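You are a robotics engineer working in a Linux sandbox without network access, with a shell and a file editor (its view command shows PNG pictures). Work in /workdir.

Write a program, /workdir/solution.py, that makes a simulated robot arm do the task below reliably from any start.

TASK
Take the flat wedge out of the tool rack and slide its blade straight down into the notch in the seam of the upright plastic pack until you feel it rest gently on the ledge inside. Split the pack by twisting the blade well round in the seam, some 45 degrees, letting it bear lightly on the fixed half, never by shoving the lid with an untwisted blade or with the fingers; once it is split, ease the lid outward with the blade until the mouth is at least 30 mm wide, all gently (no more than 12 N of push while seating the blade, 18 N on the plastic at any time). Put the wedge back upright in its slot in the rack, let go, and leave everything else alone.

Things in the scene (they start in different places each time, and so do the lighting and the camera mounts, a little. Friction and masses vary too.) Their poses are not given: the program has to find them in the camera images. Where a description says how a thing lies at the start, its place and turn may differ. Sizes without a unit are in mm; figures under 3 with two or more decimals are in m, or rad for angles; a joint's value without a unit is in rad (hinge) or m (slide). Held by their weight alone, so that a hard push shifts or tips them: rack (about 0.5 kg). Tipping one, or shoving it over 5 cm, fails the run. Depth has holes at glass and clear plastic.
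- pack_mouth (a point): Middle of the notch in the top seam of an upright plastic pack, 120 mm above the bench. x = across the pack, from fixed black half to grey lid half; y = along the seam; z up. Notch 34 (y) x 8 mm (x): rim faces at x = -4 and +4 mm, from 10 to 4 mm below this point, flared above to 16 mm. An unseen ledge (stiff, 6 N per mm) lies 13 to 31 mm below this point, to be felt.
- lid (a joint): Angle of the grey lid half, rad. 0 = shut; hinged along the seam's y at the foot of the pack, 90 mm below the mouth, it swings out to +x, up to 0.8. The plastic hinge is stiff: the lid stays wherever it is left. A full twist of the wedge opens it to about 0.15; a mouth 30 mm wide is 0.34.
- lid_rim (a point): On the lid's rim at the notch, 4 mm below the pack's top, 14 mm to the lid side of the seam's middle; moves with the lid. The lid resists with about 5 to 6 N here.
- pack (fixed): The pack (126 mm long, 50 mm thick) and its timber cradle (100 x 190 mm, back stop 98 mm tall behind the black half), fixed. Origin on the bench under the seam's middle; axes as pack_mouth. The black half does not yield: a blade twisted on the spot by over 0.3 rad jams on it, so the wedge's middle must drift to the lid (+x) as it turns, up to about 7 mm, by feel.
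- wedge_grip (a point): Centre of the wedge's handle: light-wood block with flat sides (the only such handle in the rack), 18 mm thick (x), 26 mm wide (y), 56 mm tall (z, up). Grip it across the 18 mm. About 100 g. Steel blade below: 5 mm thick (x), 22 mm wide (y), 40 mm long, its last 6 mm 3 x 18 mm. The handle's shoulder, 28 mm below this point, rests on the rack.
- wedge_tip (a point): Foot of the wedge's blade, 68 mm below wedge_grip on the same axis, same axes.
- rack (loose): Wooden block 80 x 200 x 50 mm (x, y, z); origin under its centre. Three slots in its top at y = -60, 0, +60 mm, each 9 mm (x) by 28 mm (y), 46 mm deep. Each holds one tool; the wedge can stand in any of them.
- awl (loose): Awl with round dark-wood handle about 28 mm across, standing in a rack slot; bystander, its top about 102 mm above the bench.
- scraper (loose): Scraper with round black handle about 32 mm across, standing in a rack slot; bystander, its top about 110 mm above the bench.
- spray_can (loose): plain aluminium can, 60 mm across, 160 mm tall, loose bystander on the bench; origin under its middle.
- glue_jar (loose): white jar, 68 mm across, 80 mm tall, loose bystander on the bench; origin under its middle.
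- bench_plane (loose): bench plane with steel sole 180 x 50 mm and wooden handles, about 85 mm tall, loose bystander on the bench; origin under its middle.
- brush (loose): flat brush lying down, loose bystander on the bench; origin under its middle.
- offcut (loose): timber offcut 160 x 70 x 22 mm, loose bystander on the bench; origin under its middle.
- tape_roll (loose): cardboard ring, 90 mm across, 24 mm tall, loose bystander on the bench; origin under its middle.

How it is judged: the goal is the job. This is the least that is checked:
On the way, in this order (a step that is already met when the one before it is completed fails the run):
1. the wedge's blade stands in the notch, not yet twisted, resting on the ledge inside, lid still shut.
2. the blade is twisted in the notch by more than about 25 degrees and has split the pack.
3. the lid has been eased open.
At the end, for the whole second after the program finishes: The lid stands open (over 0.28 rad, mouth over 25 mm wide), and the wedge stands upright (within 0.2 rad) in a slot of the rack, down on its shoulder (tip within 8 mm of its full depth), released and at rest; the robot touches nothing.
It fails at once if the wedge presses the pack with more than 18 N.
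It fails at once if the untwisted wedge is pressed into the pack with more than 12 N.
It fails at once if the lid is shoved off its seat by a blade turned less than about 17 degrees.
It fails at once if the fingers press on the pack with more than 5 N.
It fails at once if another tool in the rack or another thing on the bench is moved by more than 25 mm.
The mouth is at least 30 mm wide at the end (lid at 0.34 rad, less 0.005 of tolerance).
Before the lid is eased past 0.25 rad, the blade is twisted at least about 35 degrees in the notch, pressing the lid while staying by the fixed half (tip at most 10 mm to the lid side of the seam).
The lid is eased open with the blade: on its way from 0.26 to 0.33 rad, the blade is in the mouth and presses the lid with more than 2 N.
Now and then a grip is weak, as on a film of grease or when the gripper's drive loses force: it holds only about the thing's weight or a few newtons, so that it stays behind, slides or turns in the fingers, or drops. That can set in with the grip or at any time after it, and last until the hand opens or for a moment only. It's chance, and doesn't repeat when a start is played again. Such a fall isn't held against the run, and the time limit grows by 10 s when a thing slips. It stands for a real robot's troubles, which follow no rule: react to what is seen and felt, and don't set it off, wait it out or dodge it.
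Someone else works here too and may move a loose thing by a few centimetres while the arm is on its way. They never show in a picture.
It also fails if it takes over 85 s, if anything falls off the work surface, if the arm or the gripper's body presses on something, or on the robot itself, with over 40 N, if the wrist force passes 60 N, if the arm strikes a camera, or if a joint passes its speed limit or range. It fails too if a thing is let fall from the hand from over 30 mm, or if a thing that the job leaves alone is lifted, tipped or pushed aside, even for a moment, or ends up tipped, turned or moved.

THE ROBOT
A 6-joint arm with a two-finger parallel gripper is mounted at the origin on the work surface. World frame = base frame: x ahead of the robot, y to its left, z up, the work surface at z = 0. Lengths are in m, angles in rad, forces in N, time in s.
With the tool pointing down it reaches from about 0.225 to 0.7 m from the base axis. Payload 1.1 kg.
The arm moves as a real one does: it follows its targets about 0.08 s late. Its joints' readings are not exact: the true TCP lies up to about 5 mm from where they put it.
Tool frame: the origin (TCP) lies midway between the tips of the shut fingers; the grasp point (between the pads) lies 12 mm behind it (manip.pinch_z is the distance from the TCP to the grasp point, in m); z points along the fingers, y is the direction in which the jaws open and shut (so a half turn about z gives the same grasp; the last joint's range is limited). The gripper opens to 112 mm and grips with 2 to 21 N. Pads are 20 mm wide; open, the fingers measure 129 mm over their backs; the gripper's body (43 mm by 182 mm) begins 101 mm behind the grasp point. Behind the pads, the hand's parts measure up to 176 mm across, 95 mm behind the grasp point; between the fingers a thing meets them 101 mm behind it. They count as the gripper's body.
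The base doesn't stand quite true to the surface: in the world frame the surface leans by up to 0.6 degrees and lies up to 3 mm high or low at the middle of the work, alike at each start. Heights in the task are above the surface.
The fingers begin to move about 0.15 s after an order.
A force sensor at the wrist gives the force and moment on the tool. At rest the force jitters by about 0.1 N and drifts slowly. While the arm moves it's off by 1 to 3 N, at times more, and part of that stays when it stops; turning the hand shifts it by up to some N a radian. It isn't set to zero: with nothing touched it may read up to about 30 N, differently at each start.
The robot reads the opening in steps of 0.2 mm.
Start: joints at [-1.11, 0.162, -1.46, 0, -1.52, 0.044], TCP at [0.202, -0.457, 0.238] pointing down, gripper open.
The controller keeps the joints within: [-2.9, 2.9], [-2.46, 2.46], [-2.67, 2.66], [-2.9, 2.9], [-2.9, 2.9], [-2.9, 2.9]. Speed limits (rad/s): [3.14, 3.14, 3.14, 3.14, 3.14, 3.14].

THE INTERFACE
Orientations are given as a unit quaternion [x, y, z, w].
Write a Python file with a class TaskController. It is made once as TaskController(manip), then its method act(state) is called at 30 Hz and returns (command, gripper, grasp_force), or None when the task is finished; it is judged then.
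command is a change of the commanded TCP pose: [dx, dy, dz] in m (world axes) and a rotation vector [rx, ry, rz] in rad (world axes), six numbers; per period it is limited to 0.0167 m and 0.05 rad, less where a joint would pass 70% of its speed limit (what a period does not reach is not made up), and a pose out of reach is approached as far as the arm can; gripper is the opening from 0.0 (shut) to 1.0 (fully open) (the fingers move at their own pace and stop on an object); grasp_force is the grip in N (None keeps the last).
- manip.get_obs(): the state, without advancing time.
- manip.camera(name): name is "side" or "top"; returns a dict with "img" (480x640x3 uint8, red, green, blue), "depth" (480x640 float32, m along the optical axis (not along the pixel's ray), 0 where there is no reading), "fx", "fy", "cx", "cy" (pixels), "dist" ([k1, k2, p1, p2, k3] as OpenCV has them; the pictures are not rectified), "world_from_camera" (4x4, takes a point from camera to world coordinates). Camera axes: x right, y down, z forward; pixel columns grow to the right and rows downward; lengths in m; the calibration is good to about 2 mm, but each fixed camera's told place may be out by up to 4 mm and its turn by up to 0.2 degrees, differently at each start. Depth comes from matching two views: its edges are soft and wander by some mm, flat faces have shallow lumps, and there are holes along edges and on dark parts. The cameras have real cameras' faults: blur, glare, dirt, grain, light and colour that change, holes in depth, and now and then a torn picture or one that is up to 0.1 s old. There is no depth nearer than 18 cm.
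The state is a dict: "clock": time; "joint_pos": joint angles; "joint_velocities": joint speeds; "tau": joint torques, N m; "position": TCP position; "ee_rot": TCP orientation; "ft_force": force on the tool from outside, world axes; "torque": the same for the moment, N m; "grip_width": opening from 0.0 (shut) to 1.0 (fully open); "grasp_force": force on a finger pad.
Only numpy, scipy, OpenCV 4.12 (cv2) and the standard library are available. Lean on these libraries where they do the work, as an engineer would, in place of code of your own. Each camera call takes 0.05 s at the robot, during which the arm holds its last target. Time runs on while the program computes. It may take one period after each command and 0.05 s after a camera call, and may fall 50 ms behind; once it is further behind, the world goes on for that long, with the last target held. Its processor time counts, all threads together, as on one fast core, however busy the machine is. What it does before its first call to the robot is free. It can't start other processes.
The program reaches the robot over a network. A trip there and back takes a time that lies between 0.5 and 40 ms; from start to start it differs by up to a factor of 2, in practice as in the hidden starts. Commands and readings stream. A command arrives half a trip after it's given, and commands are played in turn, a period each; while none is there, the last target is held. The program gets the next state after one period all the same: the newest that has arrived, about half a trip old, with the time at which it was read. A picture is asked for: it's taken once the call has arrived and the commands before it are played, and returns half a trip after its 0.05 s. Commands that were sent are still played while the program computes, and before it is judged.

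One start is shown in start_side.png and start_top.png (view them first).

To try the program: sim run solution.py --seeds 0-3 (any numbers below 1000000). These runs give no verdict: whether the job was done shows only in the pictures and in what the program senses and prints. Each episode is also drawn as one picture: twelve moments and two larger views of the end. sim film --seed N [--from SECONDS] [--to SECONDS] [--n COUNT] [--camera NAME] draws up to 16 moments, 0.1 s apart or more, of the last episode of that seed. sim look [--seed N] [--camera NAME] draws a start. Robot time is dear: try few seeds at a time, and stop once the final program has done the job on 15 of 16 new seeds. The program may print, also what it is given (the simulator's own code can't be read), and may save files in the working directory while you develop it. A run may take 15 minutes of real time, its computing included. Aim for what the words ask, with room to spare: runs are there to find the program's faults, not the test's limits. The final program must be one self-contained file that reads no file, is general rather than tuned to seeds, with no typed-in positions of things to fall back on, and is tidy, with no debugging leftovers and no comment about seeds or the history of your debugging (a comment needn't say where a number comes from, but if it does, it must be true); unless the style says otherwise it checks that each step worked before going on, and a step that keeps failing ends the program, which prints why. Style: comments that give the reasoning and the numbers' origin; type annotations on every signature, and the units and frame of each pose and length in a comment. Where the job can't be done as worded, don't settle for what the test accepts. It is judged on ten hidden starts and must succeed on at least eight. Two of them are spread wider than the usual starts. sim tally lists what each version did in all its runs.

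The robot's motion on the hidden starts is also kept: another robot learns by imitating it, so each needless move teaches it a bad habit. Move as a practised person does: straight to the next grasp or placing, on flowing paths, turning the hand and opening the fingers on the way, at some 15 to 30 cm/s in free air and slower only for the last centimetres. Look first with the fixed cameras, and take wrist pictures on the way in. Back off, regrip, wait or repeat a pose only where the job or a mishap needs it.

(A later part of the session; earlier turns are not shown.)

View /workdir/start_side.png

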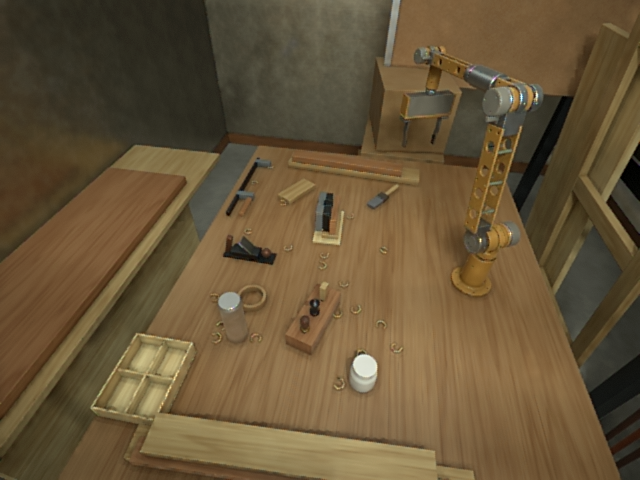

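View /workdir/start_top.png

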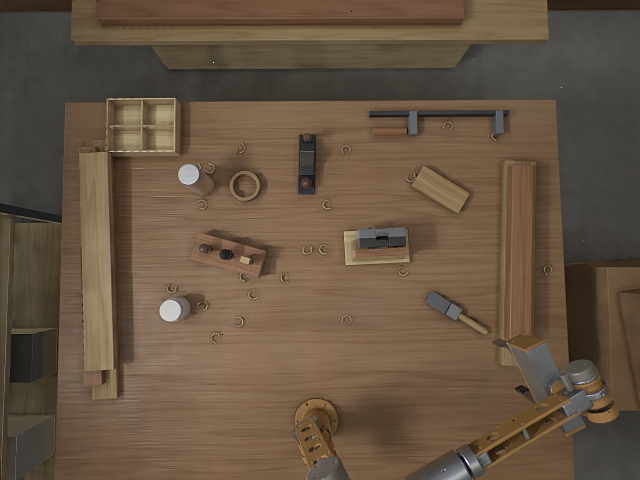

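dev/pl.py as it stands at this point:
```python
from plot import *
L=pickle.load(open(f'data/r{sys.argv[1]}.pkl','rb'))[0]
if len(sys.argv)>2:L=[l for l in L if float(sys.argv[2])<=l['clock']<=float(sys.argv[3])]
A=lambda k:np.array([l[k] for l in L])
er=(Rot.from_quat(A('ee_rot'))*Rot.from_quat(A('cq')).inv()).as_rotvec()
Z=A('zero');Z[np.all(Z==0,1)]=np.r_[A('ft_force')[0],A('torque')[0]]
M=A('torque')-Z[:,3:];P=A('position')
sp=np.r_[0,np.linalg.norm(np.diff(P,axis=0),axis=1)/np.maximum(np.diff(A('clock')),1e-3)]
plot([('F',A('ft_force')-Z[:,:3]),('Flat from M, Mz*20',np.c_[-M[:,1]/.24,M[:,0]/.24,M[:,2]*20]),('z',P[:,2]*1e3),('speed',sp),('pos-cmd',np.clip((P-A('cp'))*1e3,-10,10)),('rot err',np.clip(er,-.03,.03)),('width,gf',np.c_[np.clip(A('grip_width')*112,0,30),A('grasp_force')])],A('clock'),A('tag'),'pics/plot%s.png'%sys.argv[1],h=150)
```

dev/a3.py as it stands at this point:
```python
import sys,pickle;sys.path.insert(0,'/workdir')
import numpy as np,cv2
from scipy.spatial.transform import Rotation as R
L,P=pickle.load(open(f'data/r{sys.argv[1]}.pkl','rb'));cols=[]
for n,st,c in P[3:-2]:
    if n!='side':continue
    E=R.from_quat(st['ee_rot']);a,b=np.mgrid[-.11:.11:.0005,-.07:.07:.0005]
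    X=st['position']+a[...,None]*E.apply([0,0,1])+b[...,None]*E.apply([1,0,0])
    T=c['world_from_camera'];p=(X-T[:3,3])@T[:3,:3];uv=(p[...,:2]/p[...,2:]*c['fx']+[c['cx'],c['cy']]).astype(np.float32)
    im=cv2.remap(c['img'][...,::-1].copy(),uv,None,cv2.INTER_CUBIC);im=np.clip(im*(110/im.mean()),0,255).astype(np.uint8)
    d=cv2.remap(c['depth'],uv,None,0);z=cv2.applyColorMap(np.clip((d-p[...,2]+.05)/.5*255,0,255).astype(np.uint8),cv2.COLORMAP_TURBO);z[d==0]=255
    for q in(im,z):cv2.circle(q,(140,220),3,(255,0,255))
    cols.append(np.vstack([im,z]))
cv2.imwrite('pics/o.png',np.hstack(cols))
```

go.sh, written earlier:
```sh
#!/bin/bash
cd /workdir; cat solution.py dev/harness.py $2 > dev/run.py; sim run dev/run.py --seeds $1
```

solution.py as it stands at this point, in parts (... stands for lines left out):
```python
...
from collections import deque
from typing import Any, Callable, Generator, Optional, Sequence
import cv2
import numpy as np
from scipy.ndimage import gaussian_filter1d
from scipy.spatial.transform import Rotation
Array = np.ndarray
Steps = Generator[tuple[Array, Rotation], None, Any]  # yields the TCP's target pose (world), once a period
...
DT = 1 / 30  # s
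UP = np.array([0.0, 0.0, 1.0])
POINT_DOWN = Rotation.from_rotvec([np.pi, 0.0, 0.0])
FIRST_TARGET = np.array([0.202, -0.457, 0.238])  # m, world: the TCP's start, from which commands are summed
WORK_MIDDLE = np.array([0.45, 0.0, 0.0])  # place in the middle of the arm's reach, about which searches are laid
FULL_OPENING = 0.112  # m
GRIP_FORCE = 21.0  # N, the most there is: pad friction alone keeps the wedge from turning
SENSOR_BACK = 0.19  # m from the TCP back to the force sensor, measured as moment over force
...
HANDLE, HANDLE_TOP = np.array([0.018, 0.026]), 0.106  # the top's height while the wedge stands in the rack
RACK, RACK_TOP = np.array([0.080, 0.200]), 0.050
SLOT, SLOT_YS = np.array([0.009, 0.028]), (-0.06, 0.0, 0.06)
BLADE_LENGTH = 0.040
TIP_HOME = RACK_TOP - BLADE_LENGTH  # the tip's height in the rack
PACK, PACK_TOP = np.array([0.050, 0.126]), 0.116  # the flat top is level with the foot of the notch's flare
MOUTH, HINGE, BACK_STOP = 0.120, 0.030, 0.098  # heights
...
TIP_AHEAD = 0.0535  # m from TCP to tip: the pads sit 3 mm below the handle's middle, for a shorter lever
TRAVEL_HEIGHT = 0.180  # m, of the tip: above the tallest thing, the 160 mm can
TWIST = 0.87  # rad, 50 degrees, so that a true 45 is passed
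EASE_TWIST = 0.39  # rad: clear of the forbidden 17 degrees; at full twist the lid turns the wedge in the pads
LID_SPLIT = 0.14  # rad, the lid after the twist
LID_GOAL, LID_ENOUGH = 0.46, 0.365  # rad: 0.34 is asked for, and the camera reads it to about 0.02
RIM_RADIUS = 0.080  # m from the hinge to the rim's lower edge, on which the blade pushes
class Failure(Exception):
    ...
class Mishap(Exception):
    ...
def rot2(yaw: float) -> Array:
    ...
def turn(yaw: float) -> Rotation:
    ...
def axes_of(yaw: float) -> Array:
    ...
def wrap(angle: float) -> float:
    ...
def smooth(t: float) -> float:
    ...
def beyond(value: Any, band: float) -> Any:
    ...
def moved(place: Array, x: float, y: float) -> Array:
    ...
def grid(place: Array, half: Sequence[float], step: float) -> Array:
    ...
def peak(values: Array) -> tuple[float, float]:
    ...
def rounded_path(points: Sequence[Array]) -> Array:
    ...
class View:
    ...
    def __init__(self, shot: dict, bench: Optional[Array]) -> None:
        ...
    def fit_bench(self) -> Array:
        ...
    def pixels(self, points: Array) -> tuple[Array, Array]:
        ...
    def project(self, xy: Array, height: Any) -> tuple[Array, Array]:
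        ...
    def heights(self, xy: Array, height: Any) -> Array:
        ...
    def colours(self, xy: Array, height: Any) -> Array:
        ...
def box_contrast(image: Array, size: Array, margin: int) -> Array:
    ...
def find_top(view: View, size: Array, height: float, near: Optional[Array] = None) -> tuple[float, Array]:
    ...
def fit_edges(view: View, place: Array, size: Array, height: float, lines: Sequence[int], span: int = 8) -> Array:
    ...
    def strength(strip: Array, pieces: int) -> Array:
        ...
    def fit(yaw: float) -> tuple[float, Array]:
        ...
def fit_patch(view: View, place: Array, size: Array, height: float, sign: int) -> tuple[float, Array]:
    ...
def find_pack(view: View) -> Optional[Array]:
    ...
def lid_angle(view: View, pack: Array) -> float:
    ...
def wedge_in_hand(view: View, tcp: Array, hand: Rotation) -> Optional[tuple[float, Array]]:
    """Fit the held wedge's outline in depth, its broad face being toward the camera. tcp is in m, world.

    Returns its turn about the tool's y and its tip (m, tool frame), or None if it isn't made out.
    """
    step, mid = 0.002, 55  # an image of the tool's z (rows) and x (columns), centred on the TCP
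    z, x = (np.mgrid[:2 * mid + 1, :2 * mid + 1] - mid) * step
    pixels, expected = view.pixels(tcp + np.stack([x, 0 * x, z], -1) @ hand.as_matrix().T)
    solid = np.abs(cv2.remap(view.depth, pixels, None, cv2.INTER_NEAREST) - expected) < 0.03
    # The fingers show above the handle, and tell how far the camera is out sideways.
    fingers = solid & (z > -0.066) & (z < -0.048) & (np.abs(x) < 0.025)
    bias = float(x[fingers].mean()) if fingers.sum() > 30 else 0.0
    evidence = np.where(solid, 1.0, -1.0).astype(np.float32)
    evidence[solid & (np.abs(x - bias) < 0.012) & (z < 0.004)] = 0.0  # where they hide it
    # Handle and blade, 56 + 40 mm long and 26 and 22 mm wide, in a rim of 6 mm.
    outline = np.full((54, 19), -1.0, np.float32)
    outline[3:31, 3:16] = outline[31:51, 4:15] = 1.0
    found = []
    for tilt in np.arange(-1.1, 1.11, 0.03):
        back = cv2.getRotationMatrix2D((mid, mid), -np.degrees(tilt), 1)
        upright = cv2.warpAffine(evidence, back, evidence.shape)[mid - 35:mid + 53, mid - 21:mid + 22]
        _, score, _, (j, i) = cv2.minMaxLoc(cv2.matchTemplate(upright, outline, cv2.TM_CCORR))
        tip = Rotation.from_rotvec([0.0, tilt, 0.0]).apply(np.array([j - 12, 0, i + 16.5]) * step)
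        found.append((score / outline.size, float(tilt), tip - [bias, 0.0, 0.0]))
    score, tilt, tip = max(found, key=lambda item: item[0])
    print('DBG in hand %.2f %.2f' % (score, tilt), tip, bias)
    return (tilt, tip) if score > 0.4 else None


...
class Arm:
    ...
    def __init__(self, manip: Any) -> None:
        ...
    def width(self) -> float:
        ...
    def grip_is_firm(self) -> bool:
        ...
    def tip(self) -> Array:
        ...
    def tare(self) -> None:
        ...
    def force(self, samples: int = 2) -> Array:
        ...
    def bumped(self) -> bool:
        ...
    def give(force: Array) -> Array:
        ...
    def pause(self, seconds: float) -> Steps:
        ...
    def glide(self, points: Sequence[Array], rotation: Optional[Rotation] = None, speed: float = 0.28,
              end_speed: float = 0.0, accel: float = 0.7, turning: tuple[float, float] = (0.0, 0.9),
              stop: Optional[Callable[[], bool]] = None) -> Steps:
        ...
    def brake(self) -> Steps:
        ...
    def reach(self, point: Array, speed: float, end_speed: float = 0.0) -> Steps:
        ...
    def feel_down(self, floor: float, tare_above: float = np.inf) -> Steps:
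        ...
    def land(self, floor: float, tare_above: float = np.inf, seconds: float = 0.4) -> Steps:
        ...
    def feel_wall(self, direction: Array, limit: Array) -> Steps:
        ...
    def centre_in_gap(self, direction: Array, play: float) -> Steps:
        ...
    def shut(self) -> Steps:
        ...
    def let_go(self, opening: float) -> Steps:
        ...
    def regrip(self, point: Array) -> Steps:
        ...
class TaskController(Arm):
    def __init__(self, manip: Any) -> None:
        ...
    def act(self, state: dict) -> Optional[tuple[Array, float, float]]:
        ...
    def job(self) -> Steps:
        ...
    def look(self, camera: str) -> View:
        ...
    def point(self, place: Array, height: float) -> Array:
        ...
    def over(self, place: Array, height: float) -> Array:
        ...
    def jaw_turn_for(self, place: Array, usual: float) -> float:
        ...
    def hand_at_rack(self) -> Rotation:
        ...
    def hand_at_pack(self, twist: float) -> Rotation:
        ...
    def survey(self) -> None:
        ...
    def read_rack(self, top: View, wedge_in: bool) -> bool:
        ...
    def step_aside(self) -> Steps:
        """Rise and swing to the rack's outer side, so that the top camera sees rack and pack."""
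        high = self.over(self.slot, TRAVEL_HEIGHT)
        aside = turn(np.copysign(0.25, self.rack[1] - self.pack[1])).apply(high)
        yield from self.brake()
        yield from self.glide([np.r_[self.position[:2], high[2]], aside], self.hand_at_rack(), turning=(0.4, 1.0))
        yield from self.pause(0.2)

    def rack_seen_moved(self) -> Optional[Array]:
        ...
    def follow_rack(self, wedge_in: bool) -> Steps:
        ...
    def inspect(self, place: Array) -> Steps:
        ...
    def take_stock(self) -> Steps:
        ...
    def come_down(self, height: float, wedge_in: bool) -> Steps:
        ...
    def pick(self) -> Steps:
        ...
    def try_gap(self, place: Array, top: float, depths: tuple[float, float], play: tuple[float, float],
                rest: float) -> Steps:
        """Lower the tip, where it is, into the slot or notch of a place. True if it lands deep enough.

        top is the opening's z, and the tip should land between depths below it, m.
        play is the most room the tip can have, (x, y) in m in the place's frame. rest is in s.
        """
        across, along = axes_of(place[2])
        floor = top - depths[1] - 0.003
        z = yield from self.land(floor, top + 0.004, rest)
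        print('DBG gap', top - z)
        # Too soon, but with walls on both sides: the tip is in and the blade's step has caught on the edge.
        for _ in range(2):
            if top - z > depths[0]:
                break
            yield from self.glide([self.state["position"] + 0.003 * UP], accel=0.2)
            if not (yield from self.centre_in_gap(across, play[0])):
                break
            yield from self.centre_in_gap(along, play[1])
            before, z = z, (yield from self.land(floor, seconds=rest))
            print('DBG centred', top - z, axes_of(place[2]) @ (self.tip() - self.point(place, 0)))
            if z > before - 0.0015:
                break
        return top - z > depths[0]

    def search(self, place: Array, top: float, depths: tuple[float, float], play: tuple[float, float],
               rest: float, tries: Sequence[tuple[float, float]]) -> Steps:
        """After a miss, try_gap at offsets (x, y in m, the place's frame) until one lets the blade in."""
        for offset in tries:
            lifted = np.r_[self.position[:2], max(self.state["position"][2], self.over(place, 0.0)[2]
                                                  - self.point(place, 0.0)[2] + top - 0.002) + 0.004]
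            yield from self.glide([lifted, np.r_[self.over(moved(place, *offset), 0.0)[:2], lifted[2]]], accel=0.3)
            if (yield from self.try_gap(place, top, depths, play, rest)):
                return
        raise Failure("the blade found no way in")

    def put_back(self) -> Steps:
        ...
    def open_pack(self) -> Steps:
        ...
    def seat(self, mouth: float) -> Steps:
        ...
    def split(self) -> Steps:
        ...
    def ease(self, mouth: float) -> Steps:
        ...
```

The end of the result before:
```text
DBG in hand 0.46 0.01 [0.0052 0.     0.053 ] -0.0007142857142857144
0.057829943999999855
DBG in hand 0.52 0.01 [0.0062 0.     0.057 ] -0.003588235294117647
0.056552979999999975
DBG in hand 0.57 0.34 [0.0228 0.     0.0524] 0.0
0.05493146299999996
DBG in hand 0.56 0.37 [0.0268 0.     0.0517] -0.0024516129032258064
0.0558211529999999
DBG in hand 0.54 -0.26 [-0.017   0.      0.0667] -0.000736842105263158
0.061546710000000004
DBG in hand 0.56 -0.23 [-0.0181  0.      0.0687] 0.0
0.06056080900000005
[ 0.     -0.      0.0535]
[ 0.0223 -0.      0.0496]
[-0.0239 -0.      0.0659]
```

```bash
cd /workdir; python3 - <<'E'
s=open('solution.py').read()
i=s.index("            lifted = np.r_[self.position[:2], max(");j=s.index("            yield from self.glide([lifted",i)
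s=s[:i]+"            lifted = self.state[\"position\"] + (max(top - self.tip()[2], 0.0) + 0.004) * UP\n"+s[j:]
s=s.replace("if score > 0.4 else None","if score > 0.3 else None  # measured: about 0.5")
open('solution.py','w').write(s)
E
cat > dev/f5.py <<'E'

_B2=TaskController
class TaskController(_B2):
    _once=False
    def pick(s):
        yield from super().pick()
        if s._once: return
        s._once=True
        yield from s.brake()
        g=s.over(s.slot,TIP_HOME);ax=axes_of(s.slot[2])[0];R=s.hand_at_rack();T=Rotation.from_rotvec(TILT*ax)
        yield from s.glide([g],speed=.04,accel=.2)
        yield from s.let_go(.028)
        yield from s.glide([g+(.0115+DZ)*UP-T.apply(.0115*UP)],T*R);yield from s.pause(.3)
        yield from s.shut();s.holding=True
        yield from s.glide([s.position+.05*UP],accel=.13)
        yield from s.glide([s.position+.05*UP],R)
E
(cat dev/f5.py; echo "TILT=.45;DZ=.008") > dev/f5a.py; dev/go.sh 11-11 dev/f5a.py; dev/go.sh 12-12 dev/f2.py
```

```text
seed 11: ran (54.49 s)
  peaks (forces smoothed over 0.04 s; joint_speed as a share of its limit): {'wrist_N': 33.57, 'joint_speed': 0.42}
  printed:
    DBG read_rack 1.62 0.40 [ 0.4962 -0.0763 -0.2627]
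    DBG survey [ 0.4788  0.1564 -0.3261] [ 0.4962 -0.0763 -0.2627] (0.06,) [ 0.0032 -0.0001]
    DBG side 1.34 [0.0035 0.0023 0.06  ]
    DBG grasp 0.004367311827956988 [ 0.0081 -0.0014] [-0.0014  0.0005 -0.0003] [ 0.0291  0.1451 -0.3411]
    DBG gap -0.00020488811554865427
    DBG in hand 0.54 0.67 [0.0419 0.     0.0497] 0.0
    DBG read_rack 1.62 0.45 [-0.0009  0.0022  0.0448]
    DBG in hand 0.47 0.52 [0.039 0.    0.048] 0.0
    DBG side 1.26 [0.0041 0.0053 0.06  ]
    DBG gap -0.001770594664645457
    DBG side 1.23 [0.0041 0.0053 0.06  ]
    DBG gap 0.03685423824629223
    DBG read_rack 1.04 0.29 [ 0.0016 -0.0018  0.    ]
    DBG stock 0.0 0.10609817400544563 0.0013157829260873988
    DBG side 1.33 [0.0006 0.0029 0.    ]
    DBG grasp None [ 0.0081 -0.0014] [-0.0003 -0.0001  0.0004] [ 0.0758 -0.0897  0.3261]
    DBG gap 0.02121225154346787
    DBG seat 0.02121225154346787 [-0.0109  0.0201  3.3401]
    DBG split 0.0072353212947610076 [-0.382   0.1785 -0.8558]
    DBG eased 0.0271 0.0256 [ 0.029   0.0058 -0.0044] [-5.9083  1.377   1.0016]
    DBG read_rack 1.64 0.41 [-0.0015  0.0023  0.0083]
    DBG side 1.33 [-0.0006 -0.0029  0.    ]
    DBG gap 0.0395445815215249
    DBG read_rack 0.94 0.14 [ 0.001  -0.0001  0.    ]
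    DBG read_rack 1.03 0.31 [0.001  0.0002 0.    ]
    DBG stock 0.44291254957514703 0.10361756981269221 0.0004648280638710525
    log 14 end 52.9
seed 11 drawn, picture: /workdir/pics/film_29_11.png
1 run
seed 12: ran (54.22 s, 0.09 s of it while the program computed)
  peaks (forces smoothed over 0.04 s; joint_speed as a share of its limit): {'wrist_N': 7.38, 'joint_speed': 0.42}
  printed:
    DBG read_rack 1.64 0.59 [ 0.5663  0.2806 -0.2595]
    DBG survey [ 0.5053 -0.1947 -0.2272] [ 0.5663  0.2806 -0.2595] (0.06,) [0.0023 0.0017]
    DBG side 1.23 [0.0008 0.0029 0.    ]
    DBG grasp 0.0012903225806451622 [0.0041 0.0013] [-0.0011  0.0004  0.0005] [0.0052 0.0927 2.5832]
    DBG gap 0.027202446730290167
    DBG seat 0.027202446730290167 [-0.0131  0.0333  3.2222]
    DBG split 0.009119720395386428 [-1.6659 -0.0178  0.564 ]
    DBG eased 0.0041 0.0256 [ 0.0086  0.0014 -0.0015] [-3.4194  0.5597 -1.6857]
    DBG read_rack 1.68 1.15 [-0.0008  0.0006  0.0002]
    DBG in hand 0.38 -0.05 [-0.0001  0.      0.0811] 0.0
    DBG side 1.33 [-0.0029  0.0008  0.    ]
    DBG gap 0.025275334928924406
    DBG side 1.03 [-0.0019  0.0038 -0.06  ]
    DBG gap 0.05514296085334844
    DBG read_rack 1.62 0.59 [-0.001  -0.0017 -0.0001]
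    DBG stock 0.1850650954152865 0.10843953739943135 0.0018634950042998304
    DBG side 1.27 [-0.0008 -0.0029  0.    ]
    DBG grasp None [0.0041 0.0013] [ 0.0004 -0.0001  0.0005] [ 0.1609 -0.0096 -0.1973]
    DBG eased 0.0228 0.0220 [ 0.0265  0.0058 -0.0006] [-6.5982  1.244  -0.1846]
    DBG read_rack 1.68 1.16 [-0.0003  0.0019  0.0163]
    DBG side 1.31 [-0.0044 -0.005   0.    ]
    DBG gap 0.03953514483238493
    DBG read_rack 1.64 0.59 [ 0.     -0.0001 -0.0032]
    DBG stock 0.44033160628596685 0.10289939698717676 0.0009013315698220529
    log 15 end 52.6
seed 12 drawn, picture: /workdir/pics/film_30_12.png
1 run
```

```bash
cd /workdir; python3 dev/pl.py 14 4 32; python3 dev/pl.py 15 12 34; python3 dev/a3.py 15; sim tally | tail -5
```

View /workdir/pics/plot14.png

View /workdir/pics/plot15.png

View /workdir/pics/o.png

```text
version 9, dev/run.py: 1 runs, on seeds 11; peak wrist force 12 N, highest fall 78 mm, largest shift of a thing to be left alone 1 mm
version 10, dev/run.py: 1 runs, on seeds 4; peak wrist force 2 N, highest fall 0 mm, largest shift of a thing to be left alone 0 mm
version 11, dev/run.py: 1 runs, on seeds 11; peak wrist force 34 N, highest fall 0 mm, largest shift of a thing to be left alone 4 mm
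version 12, dev/run.py: 1 runs, on seeds 12; peak wrist force 7 N, highest fall 1 mm, largest shift of a thing to be left alone 1 mm
The program as it stands hasn't run.
```

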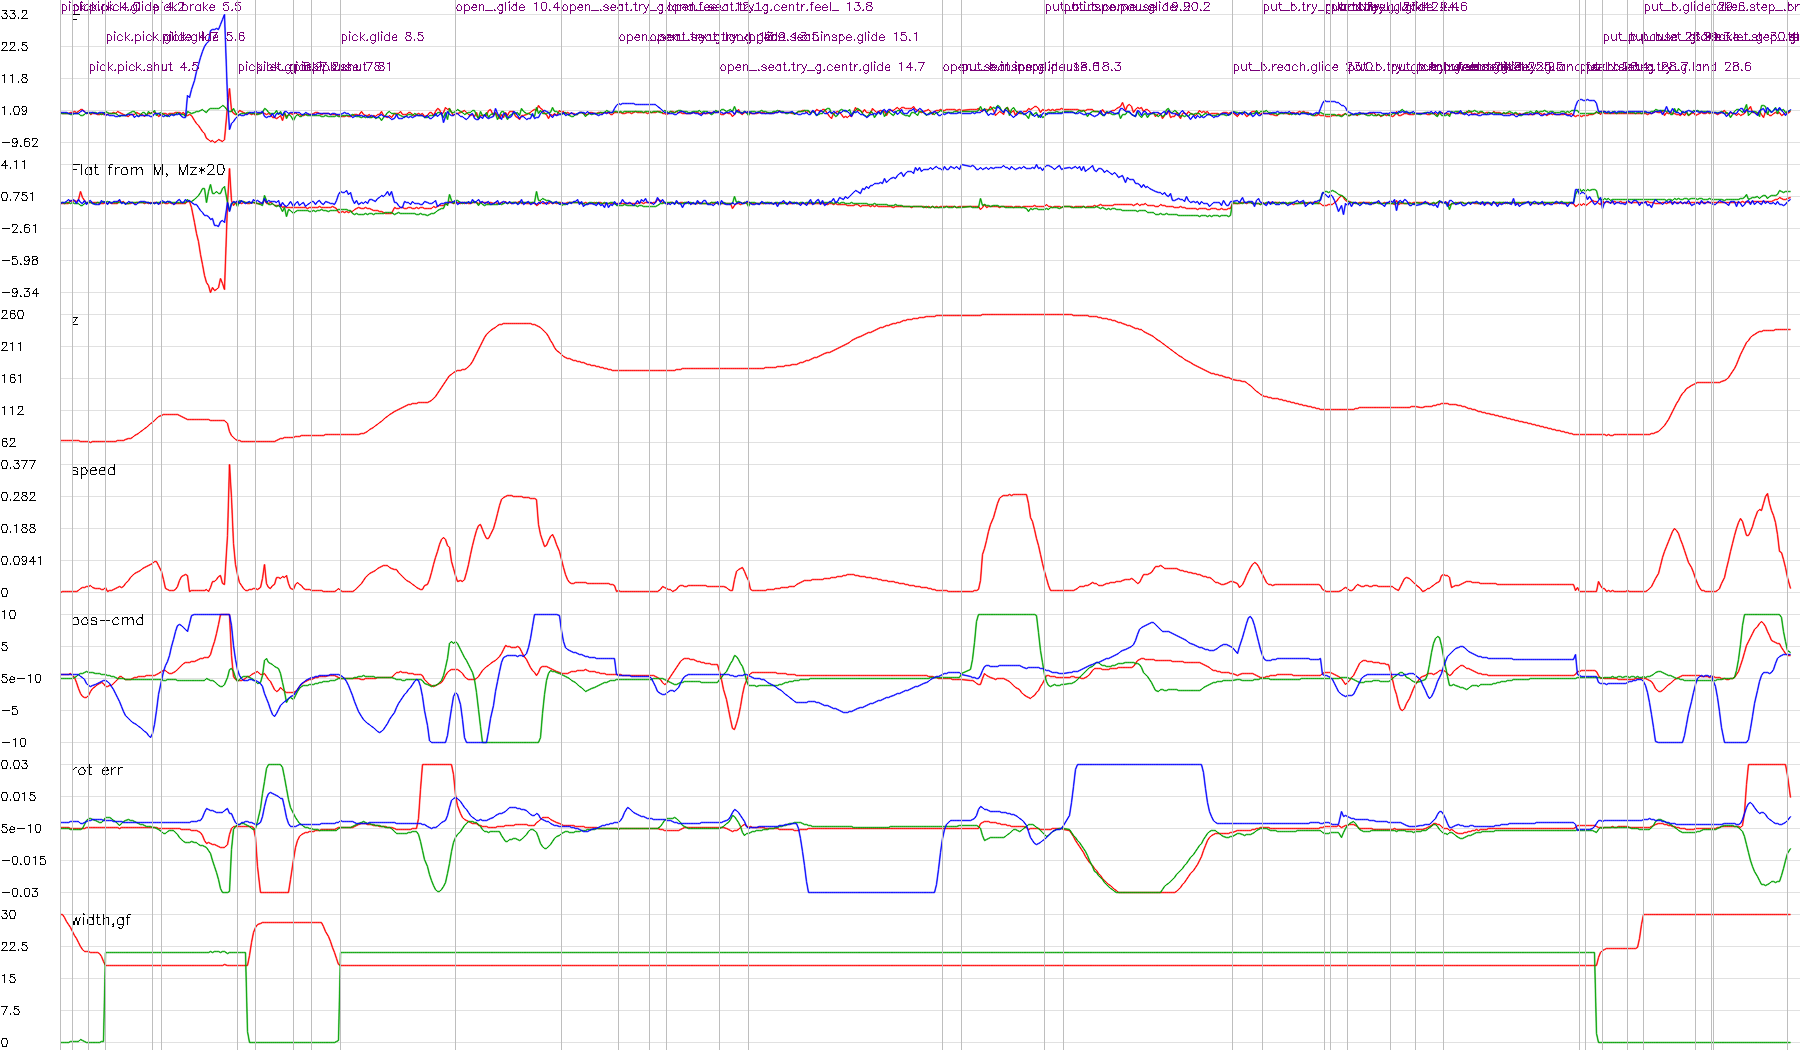

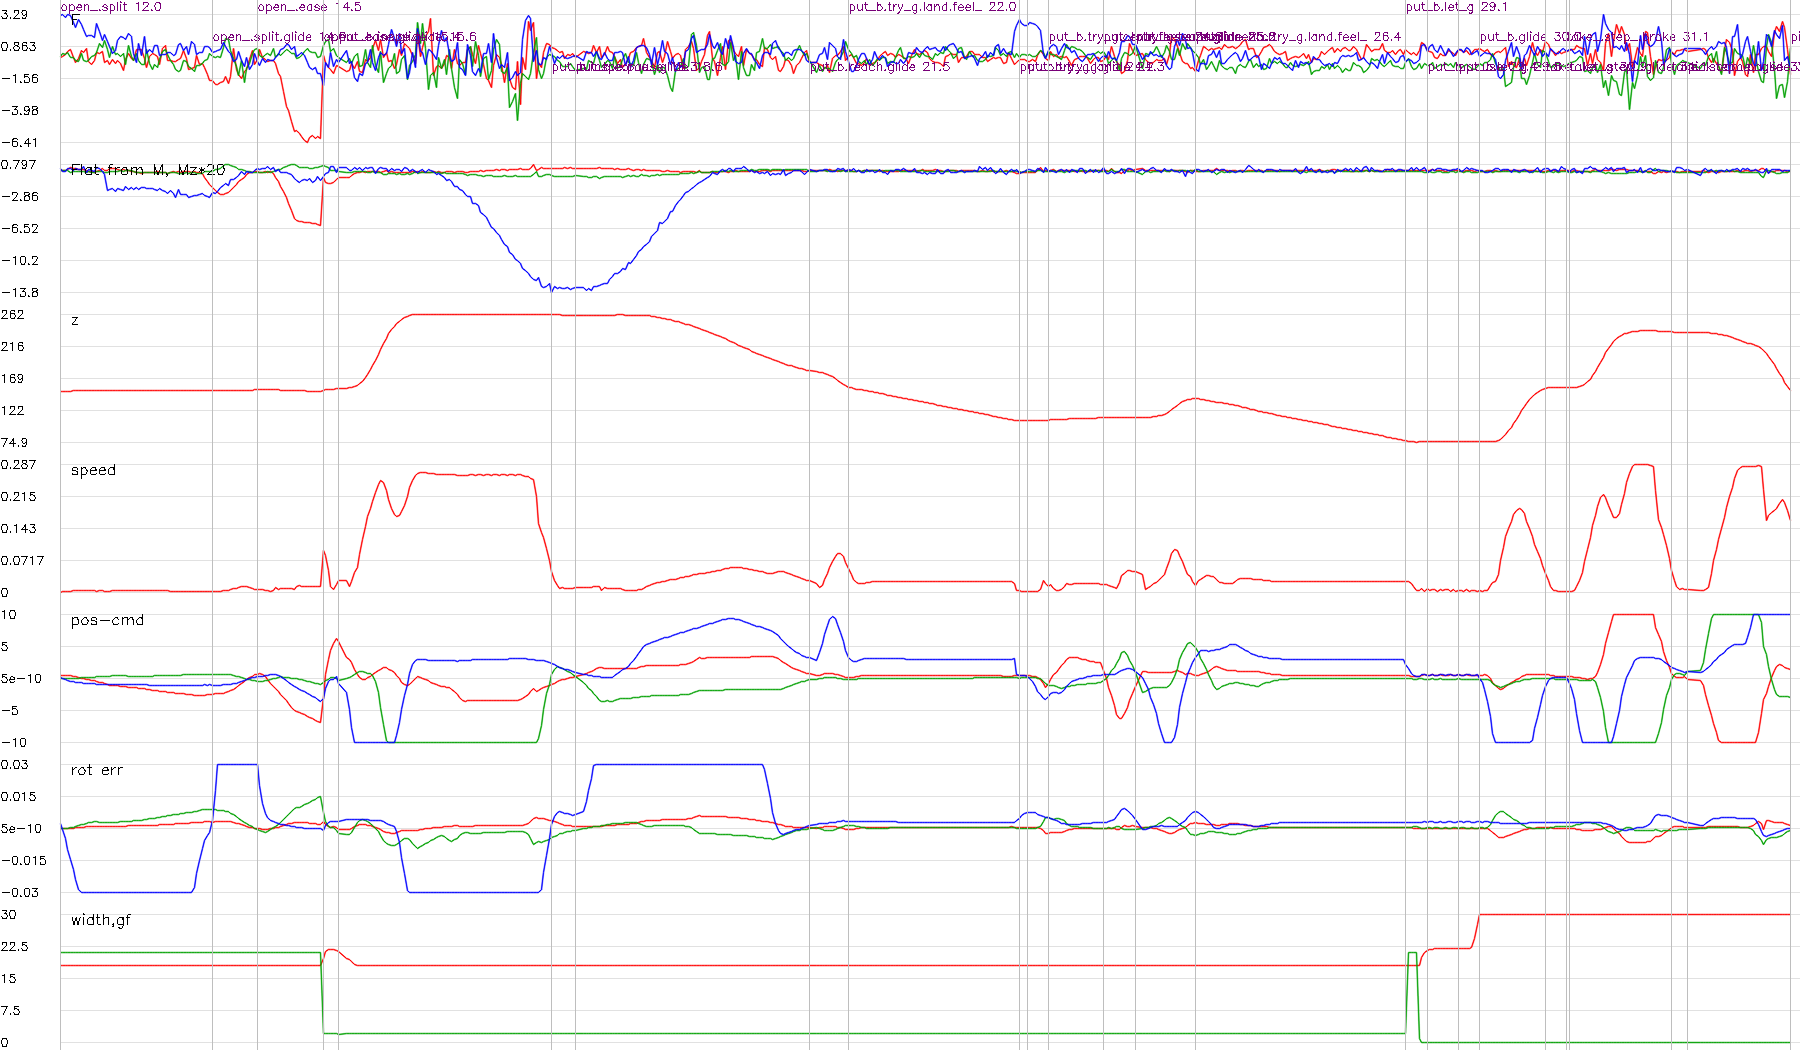

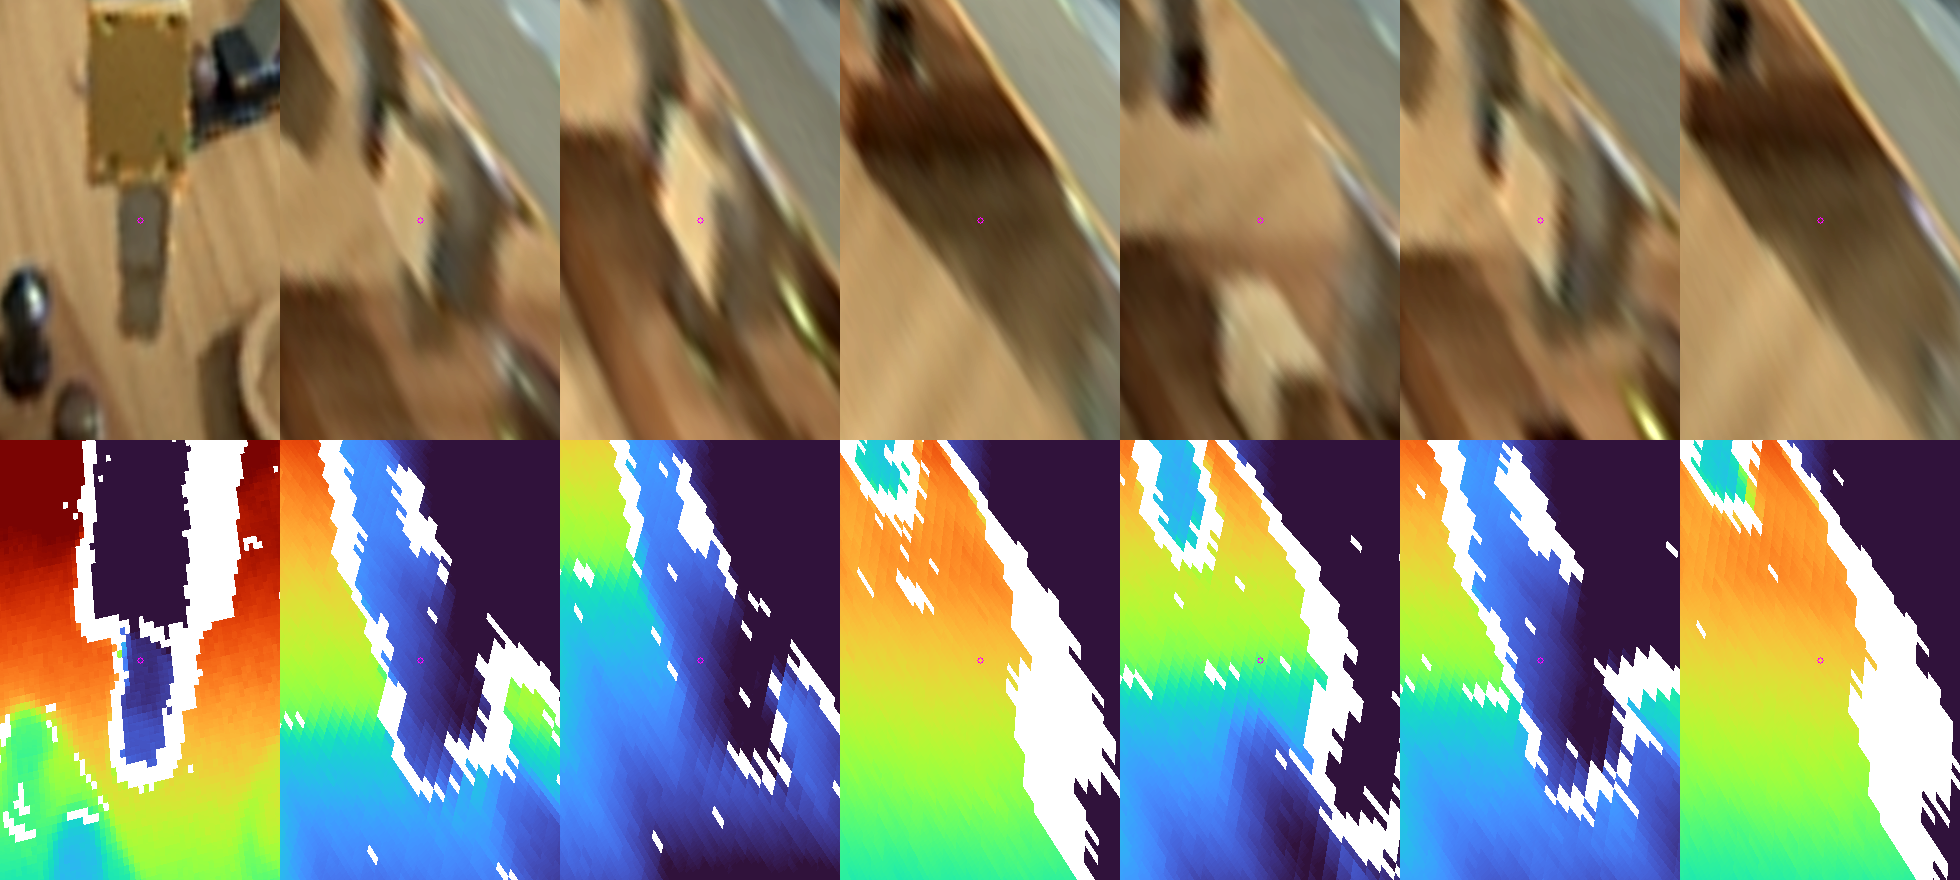

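```bash
cd /workdir; python3 - <<'E'
s=open('solution.py').read()
def rep(a,b,n=1):
    global s
    assert s.count(a)==n,(a,s.count(a))
    s=s.replace(a,b)
def span(a,b,new):
    global s
    i=s.index(a);j=s.index(b,i) if b else len(s)
    s=s[:i]+new+s[j:]
span("    solid = np.abs(cv2.remap","    # Handle and blade",'''    behind = cv2.remap(view.depth, pixels, None, cv2.INTER_NEAREST) - expected
    seen = (behind > -0.3) & (behind < 0.03)  # hand or wedge, as against holes and the bench
    # The hand, above the handle, tells how far the camera is out sideways.
    upper = seen & (z > -0.09) & (z < -0.055) & (np.abs(x) < 0.035)
    bias = float(x[upper].mean()) if upper.sum() > 60 else 0.0
    evidence = np.where(seen, 1.0, -1.0).astype(np.float32)
    # The fingers hide part of it, and so does the gripper's body, with the holes along its edge.
    evidence[seen & (np.abs(x - bias) < 0.012) & (z < 0.004)] = 0.0
    evidence[cv2.dilate((seen & (behind < -0.05)).astype(np.uint8), np.ones((9, 9), np.uint8)) > 0] = 0.0
''')
rep("if score > 0.3 else None  # measured: about 0.5","if score > 0.2 else None  # measured: 0.35 to 0.6")
span("        # Too soon, but with walls","            before, z = z",'''        # Too soon, but with walls on both sides: the tip is in and the blade's step has caught on the edge.
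        # If the wedge may have slid in the pads, depth proves nothing, so the walls are felt in any case.
        for attempt in range(2):
            if top - z > depths[0] and (attempt > 0 or not self.in_doubt):
                break
            yield from self.glide([self.state["position"] + 0.003 * UP], accel=0.2)
            if not (yield from self.centre_in_gap(across, play[0])):
                return False
            if top - z <= depths[0]:
                yield from self.centre_in_gap(along, play[1])
''')
rep("np.copysign(0.25,","np.copysign(0.36,")
open('solution.py','w').write(s)
E
python3 - <<'E'
import sys,pickle,time;sys.path.insert(0,'/workdir')
import numpy as np,solution as S
np.set_printoptions(suppress=True,precision=4)
for r in (13,14,15):
  L,P=pickle.load(open(f'/workdir/data/r{r}.pkl','rb'));print(r)
  for n,st,c in P[3:-2]:
    if n=='side' and st['position'][2]>.25:
        S.wedge_in_hand(S.View(c,np.zeros(3)),st['position'],S.Rotation.from_quat(st['ee_rot']))
E
dev/go.sh 20-25 | grep -v -e drawn -e read_rack -e 'DBG gap' -e printed
```

```text
13
DBG in hand 0.46 0.01 [0.006 0.    0.053] -0.0014918032786885248
DBG in hand 0.50 0.01 [0.0038 0.     0.057 ] -0.001218543046357616
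DBG in hand 0.56 0.34 [0.0205 0.     0.0505] 0.0016029962546816481
DBG in hand 0.56 0.37 [0.0236 0.     0.0498] -2.8268551236749143e-05
DBG in hand 0.54 -0.26 [-0.0175  0.      0.0667] -0.00023003194888178907
DBG in hand 0.54 -0.23 [-0.0186  0.      0.0687] 0.00048175182481751837
14
DBG in hand 0.50 0.64 [0.0401 0.     0.0525] 0.0015113350125944586
DBG in hand 0.49 0.52 [0.0331 0.     0.048 ] 0.005913580246913581
15
DBG in hand 0.46 -0.08 [-0.0003  0.      0.0551] -9.25449871465295e-05
seed 20: ran (24.79 s, 0.19 s of it while the program computed)
  peaks (forces smoothed over 0.04 s; joint_speed as a share of its limit): {'wrist_N': 7.67, 'joint_speed': 0.39}
    DBG survey [ 0.5571 -0.2943  0.016 ] [0.5748 0.1225 0.3415] (-0.06,) [0.001  0.0035]
    DBG side 1.51 [-0.0028 -0.001   0.    ]
    DBG grasp 0.0012903225806451622 [0.0029 0.0042] [-0.0012 -0.0007  0.0005] [ 0.0207 -0.0013  2.7687]
    DBG seat 0.03015914885732089 [0.0942 0.1262 3.7699]
    DBG split 0.007681822017071554 [-1.9434 -0.5277  0.2293]
    DBG eased 0.0259 0.0256 [ 0.0268  0.0048 -0.0003] [-7.6172 -0.8668 -1.4777]
    DBG side 1.53 [-0.0028 -0.001   0.    ]
    DBG lid 0.4966935636952259
    log 18 end 23.3
seed 21: ran (22.64 s)
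  peaks (forces smoothed over 0.04 s; joint_speed as a share of its limit): {'wrist_N': 6.17, 'joint_speed': 0.39}
    DBG survey [ 0.5988  0.2025 -0.2886] [ 0.5853 -0.1825 -0.2699] (0.06,) [-0.0041  0.0004]
    DBG side 1.27 [0.0008 0.0029 0.    ]
    DBG grasp 0.005136559139784945 [ 0.0015 -0.0011] [-0.0015  0.0004 -0.0001] [-0.017  -0.003  -0.5844]
    DBG seat 0.011069423066558295 [-0.0586 -0.2292  2.9408]
    DBG split 0.007902762339614112 [-2.5999  0.8784  0.7686]
    DBG eased 0.0256 0.0256 [ 0.0269  0.0027 -0.0089] [-6.0116  0.2488  1.0962]
    DBG side 1.30 [0.   0.   0.06]
    DBG lid 0.38137884158333435
    log 17 end 21.2
seed 22: ran (24.12 s, 0.05 s of it while the program computed)
  peaks (forces smoothed over 0.04 s; joint_speed as a share of its limit): {'wrist_N': 7.71, 'joint_speed': 0.4}
    DBG survey [ 0.5137 -0.1309  0.1063] [0.6069 0.2155 0.2347] (0.06,) [ 0.0009 -0.0007]
    DBG side 1.18 [0. 0. 0.]
    DBG grasp 0.005576129032258067 [0.0069 0.0007] [-0.0017 -0.0004  0.    ] [-0.1172  0.0925  0.6592]
    DBG seat 0.014588197528185215 [-0.0354 -0.1256  2.6614]
    DBG split 0.008205075446873987 [ 0.1569  0.5958 -0.5382]
    DBG eased 0.0261 0.0256 [ 0.0306  0.0101 -0.0123] [-7.7482 -1.9218 -0.5109]
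    DBG side 1.34 [0.0029 0.0007 0.    ]
    DBG lid 0.46971363347199785
    log 19 end 22.6
seed 23: ran (22.67 s, 0.12 s of it while the program computed)
  peaks (forces smoothed over 0.04 s; joint_speed as a share of its limit): {'wrist_N': 7.46, 'joint_speed': 0.39}
    DBG survey [ 0.6595  0.1202 -0.2727] [ 0.6031 -0.1696 -0.1958] (0.0,) [-0.0008  0.0024]
    DBG side 1.30 [0. 0. 0.]
    DBG grasp 0.003927741935483871 [0.0036 0.0015] [-0.0011  0.0001 -0.0005] [0.0039 0.0129 0.2192]
    DBG seat 0.018875354453049803 [-0.0019  0.0979  2.8049]
    DBG split 0.009261277601424945 [-2.7933 -0.4634  0.6805]
    DBG eased 0.0256 0.0256 [ 0.0274  0.008  -0.0055] [-6.0762  1.2798  0.56  ]
    DBG side 1.40 [-0.0006 -0.0029 -0.06  ]
    DBG lid 0.40531208206818725
    log 16 end 21.2
seed 24: ran (26.4 s, 0.1 s of it while the program computed)
  peaks (forces smoothed over 0.04 s; joint_speed as a share of its limit): {'wrist_N': 7.34, 'joint_speed': 0.39}
    DBG survey [ 0.5753 -0.2578  0.0053] [ 0.6081  0.2433 -0.29  ] (0.06,) [0.0014 0.0037]
    DBG side 1.27 [-0.0029  0.0009  0.    ]
    DBG grasp 0.006015698924731182 [0.0077 0.0018] [-0.0009 -0.0003 -0.    ] [-0.0871  0.0722 -0.013 ]
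    DBG seat 0.028422599179649705 [ 0.2746 -0.0597  2.7526]
    DBG split 0.00953988130275395 [-2.0265 -0.5123  0.2943]
    DBG eased 0.0257 0.0256 [ 0.0273  0.0048 -0.0003] [-7.5559 -0.6279 -1.4339]
    DBG side 1.41 [-0.0029  0.0009  0.    ]
    DBG lid 0.4338208022195243
    log 20 end 24.9
seed 25: ran (52.96 s, 0.08 s of it while the program computed)
  peaks (forces smoothed over 0.04 s; joint_speed as a share of its limit): {'wrist_N': 7.39, 'joint_speed': 0.42}
    DBG survey [ 0.4839  0.1101 -0.08  ] [ 0.5621 -0.2997  0.1979] (0.0,) [0.0012 0.0001]
    DBG side 1.37 [0. 0. 0.]
    DBG grasp 0.0026090322580645166 [0.0043 0.0007] [-0.0018  0.0004 -0.0004] [-0.2281 -0.3912  1.1567]
    DBG in hand 0.53 -0.11 [-0.0026  0.      0.0589] -0.0018897058823529411
    DBG side 1.44 [0. 0. 0.]
    DBG side 1.38 [-0.0006  0.0029  0.    ]
    DBG centred 0.0074612171778134576 [ 0.0007 -0.0116]
    DBG centred 0.035910912887191476 [ 0.0012 -0.0128]
    DBG stock 0.0 0.10054006819362082 0.001237267598974104
    DBG side 1.35 [ 0.0006 -0.0029  0.    ]
    DBG grasp None [0.0043 0.0007] [ 0.0001 -0.0001  0.0004] [-0.1349 -0.2486  0.0628]
    DBG seat 0.0242717814225014 [ 0.2556 -0.0434  3.5817]
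    DBG split 0.009991931029995012 [-2.8254 -0.7974  1.5558]
    DBG eased 0.0268 0.0256 [ 0.0287  0.0068 -0.0008] [-6.2111  0.2151  1.3711]
    DBG side 1.43 [ 0.0006 -0.0029  0.    ]
    DBG stock 0.4403714241061506 0.106109763115533 0.001039456296986933
    log 21 end 51.4
6 run
```

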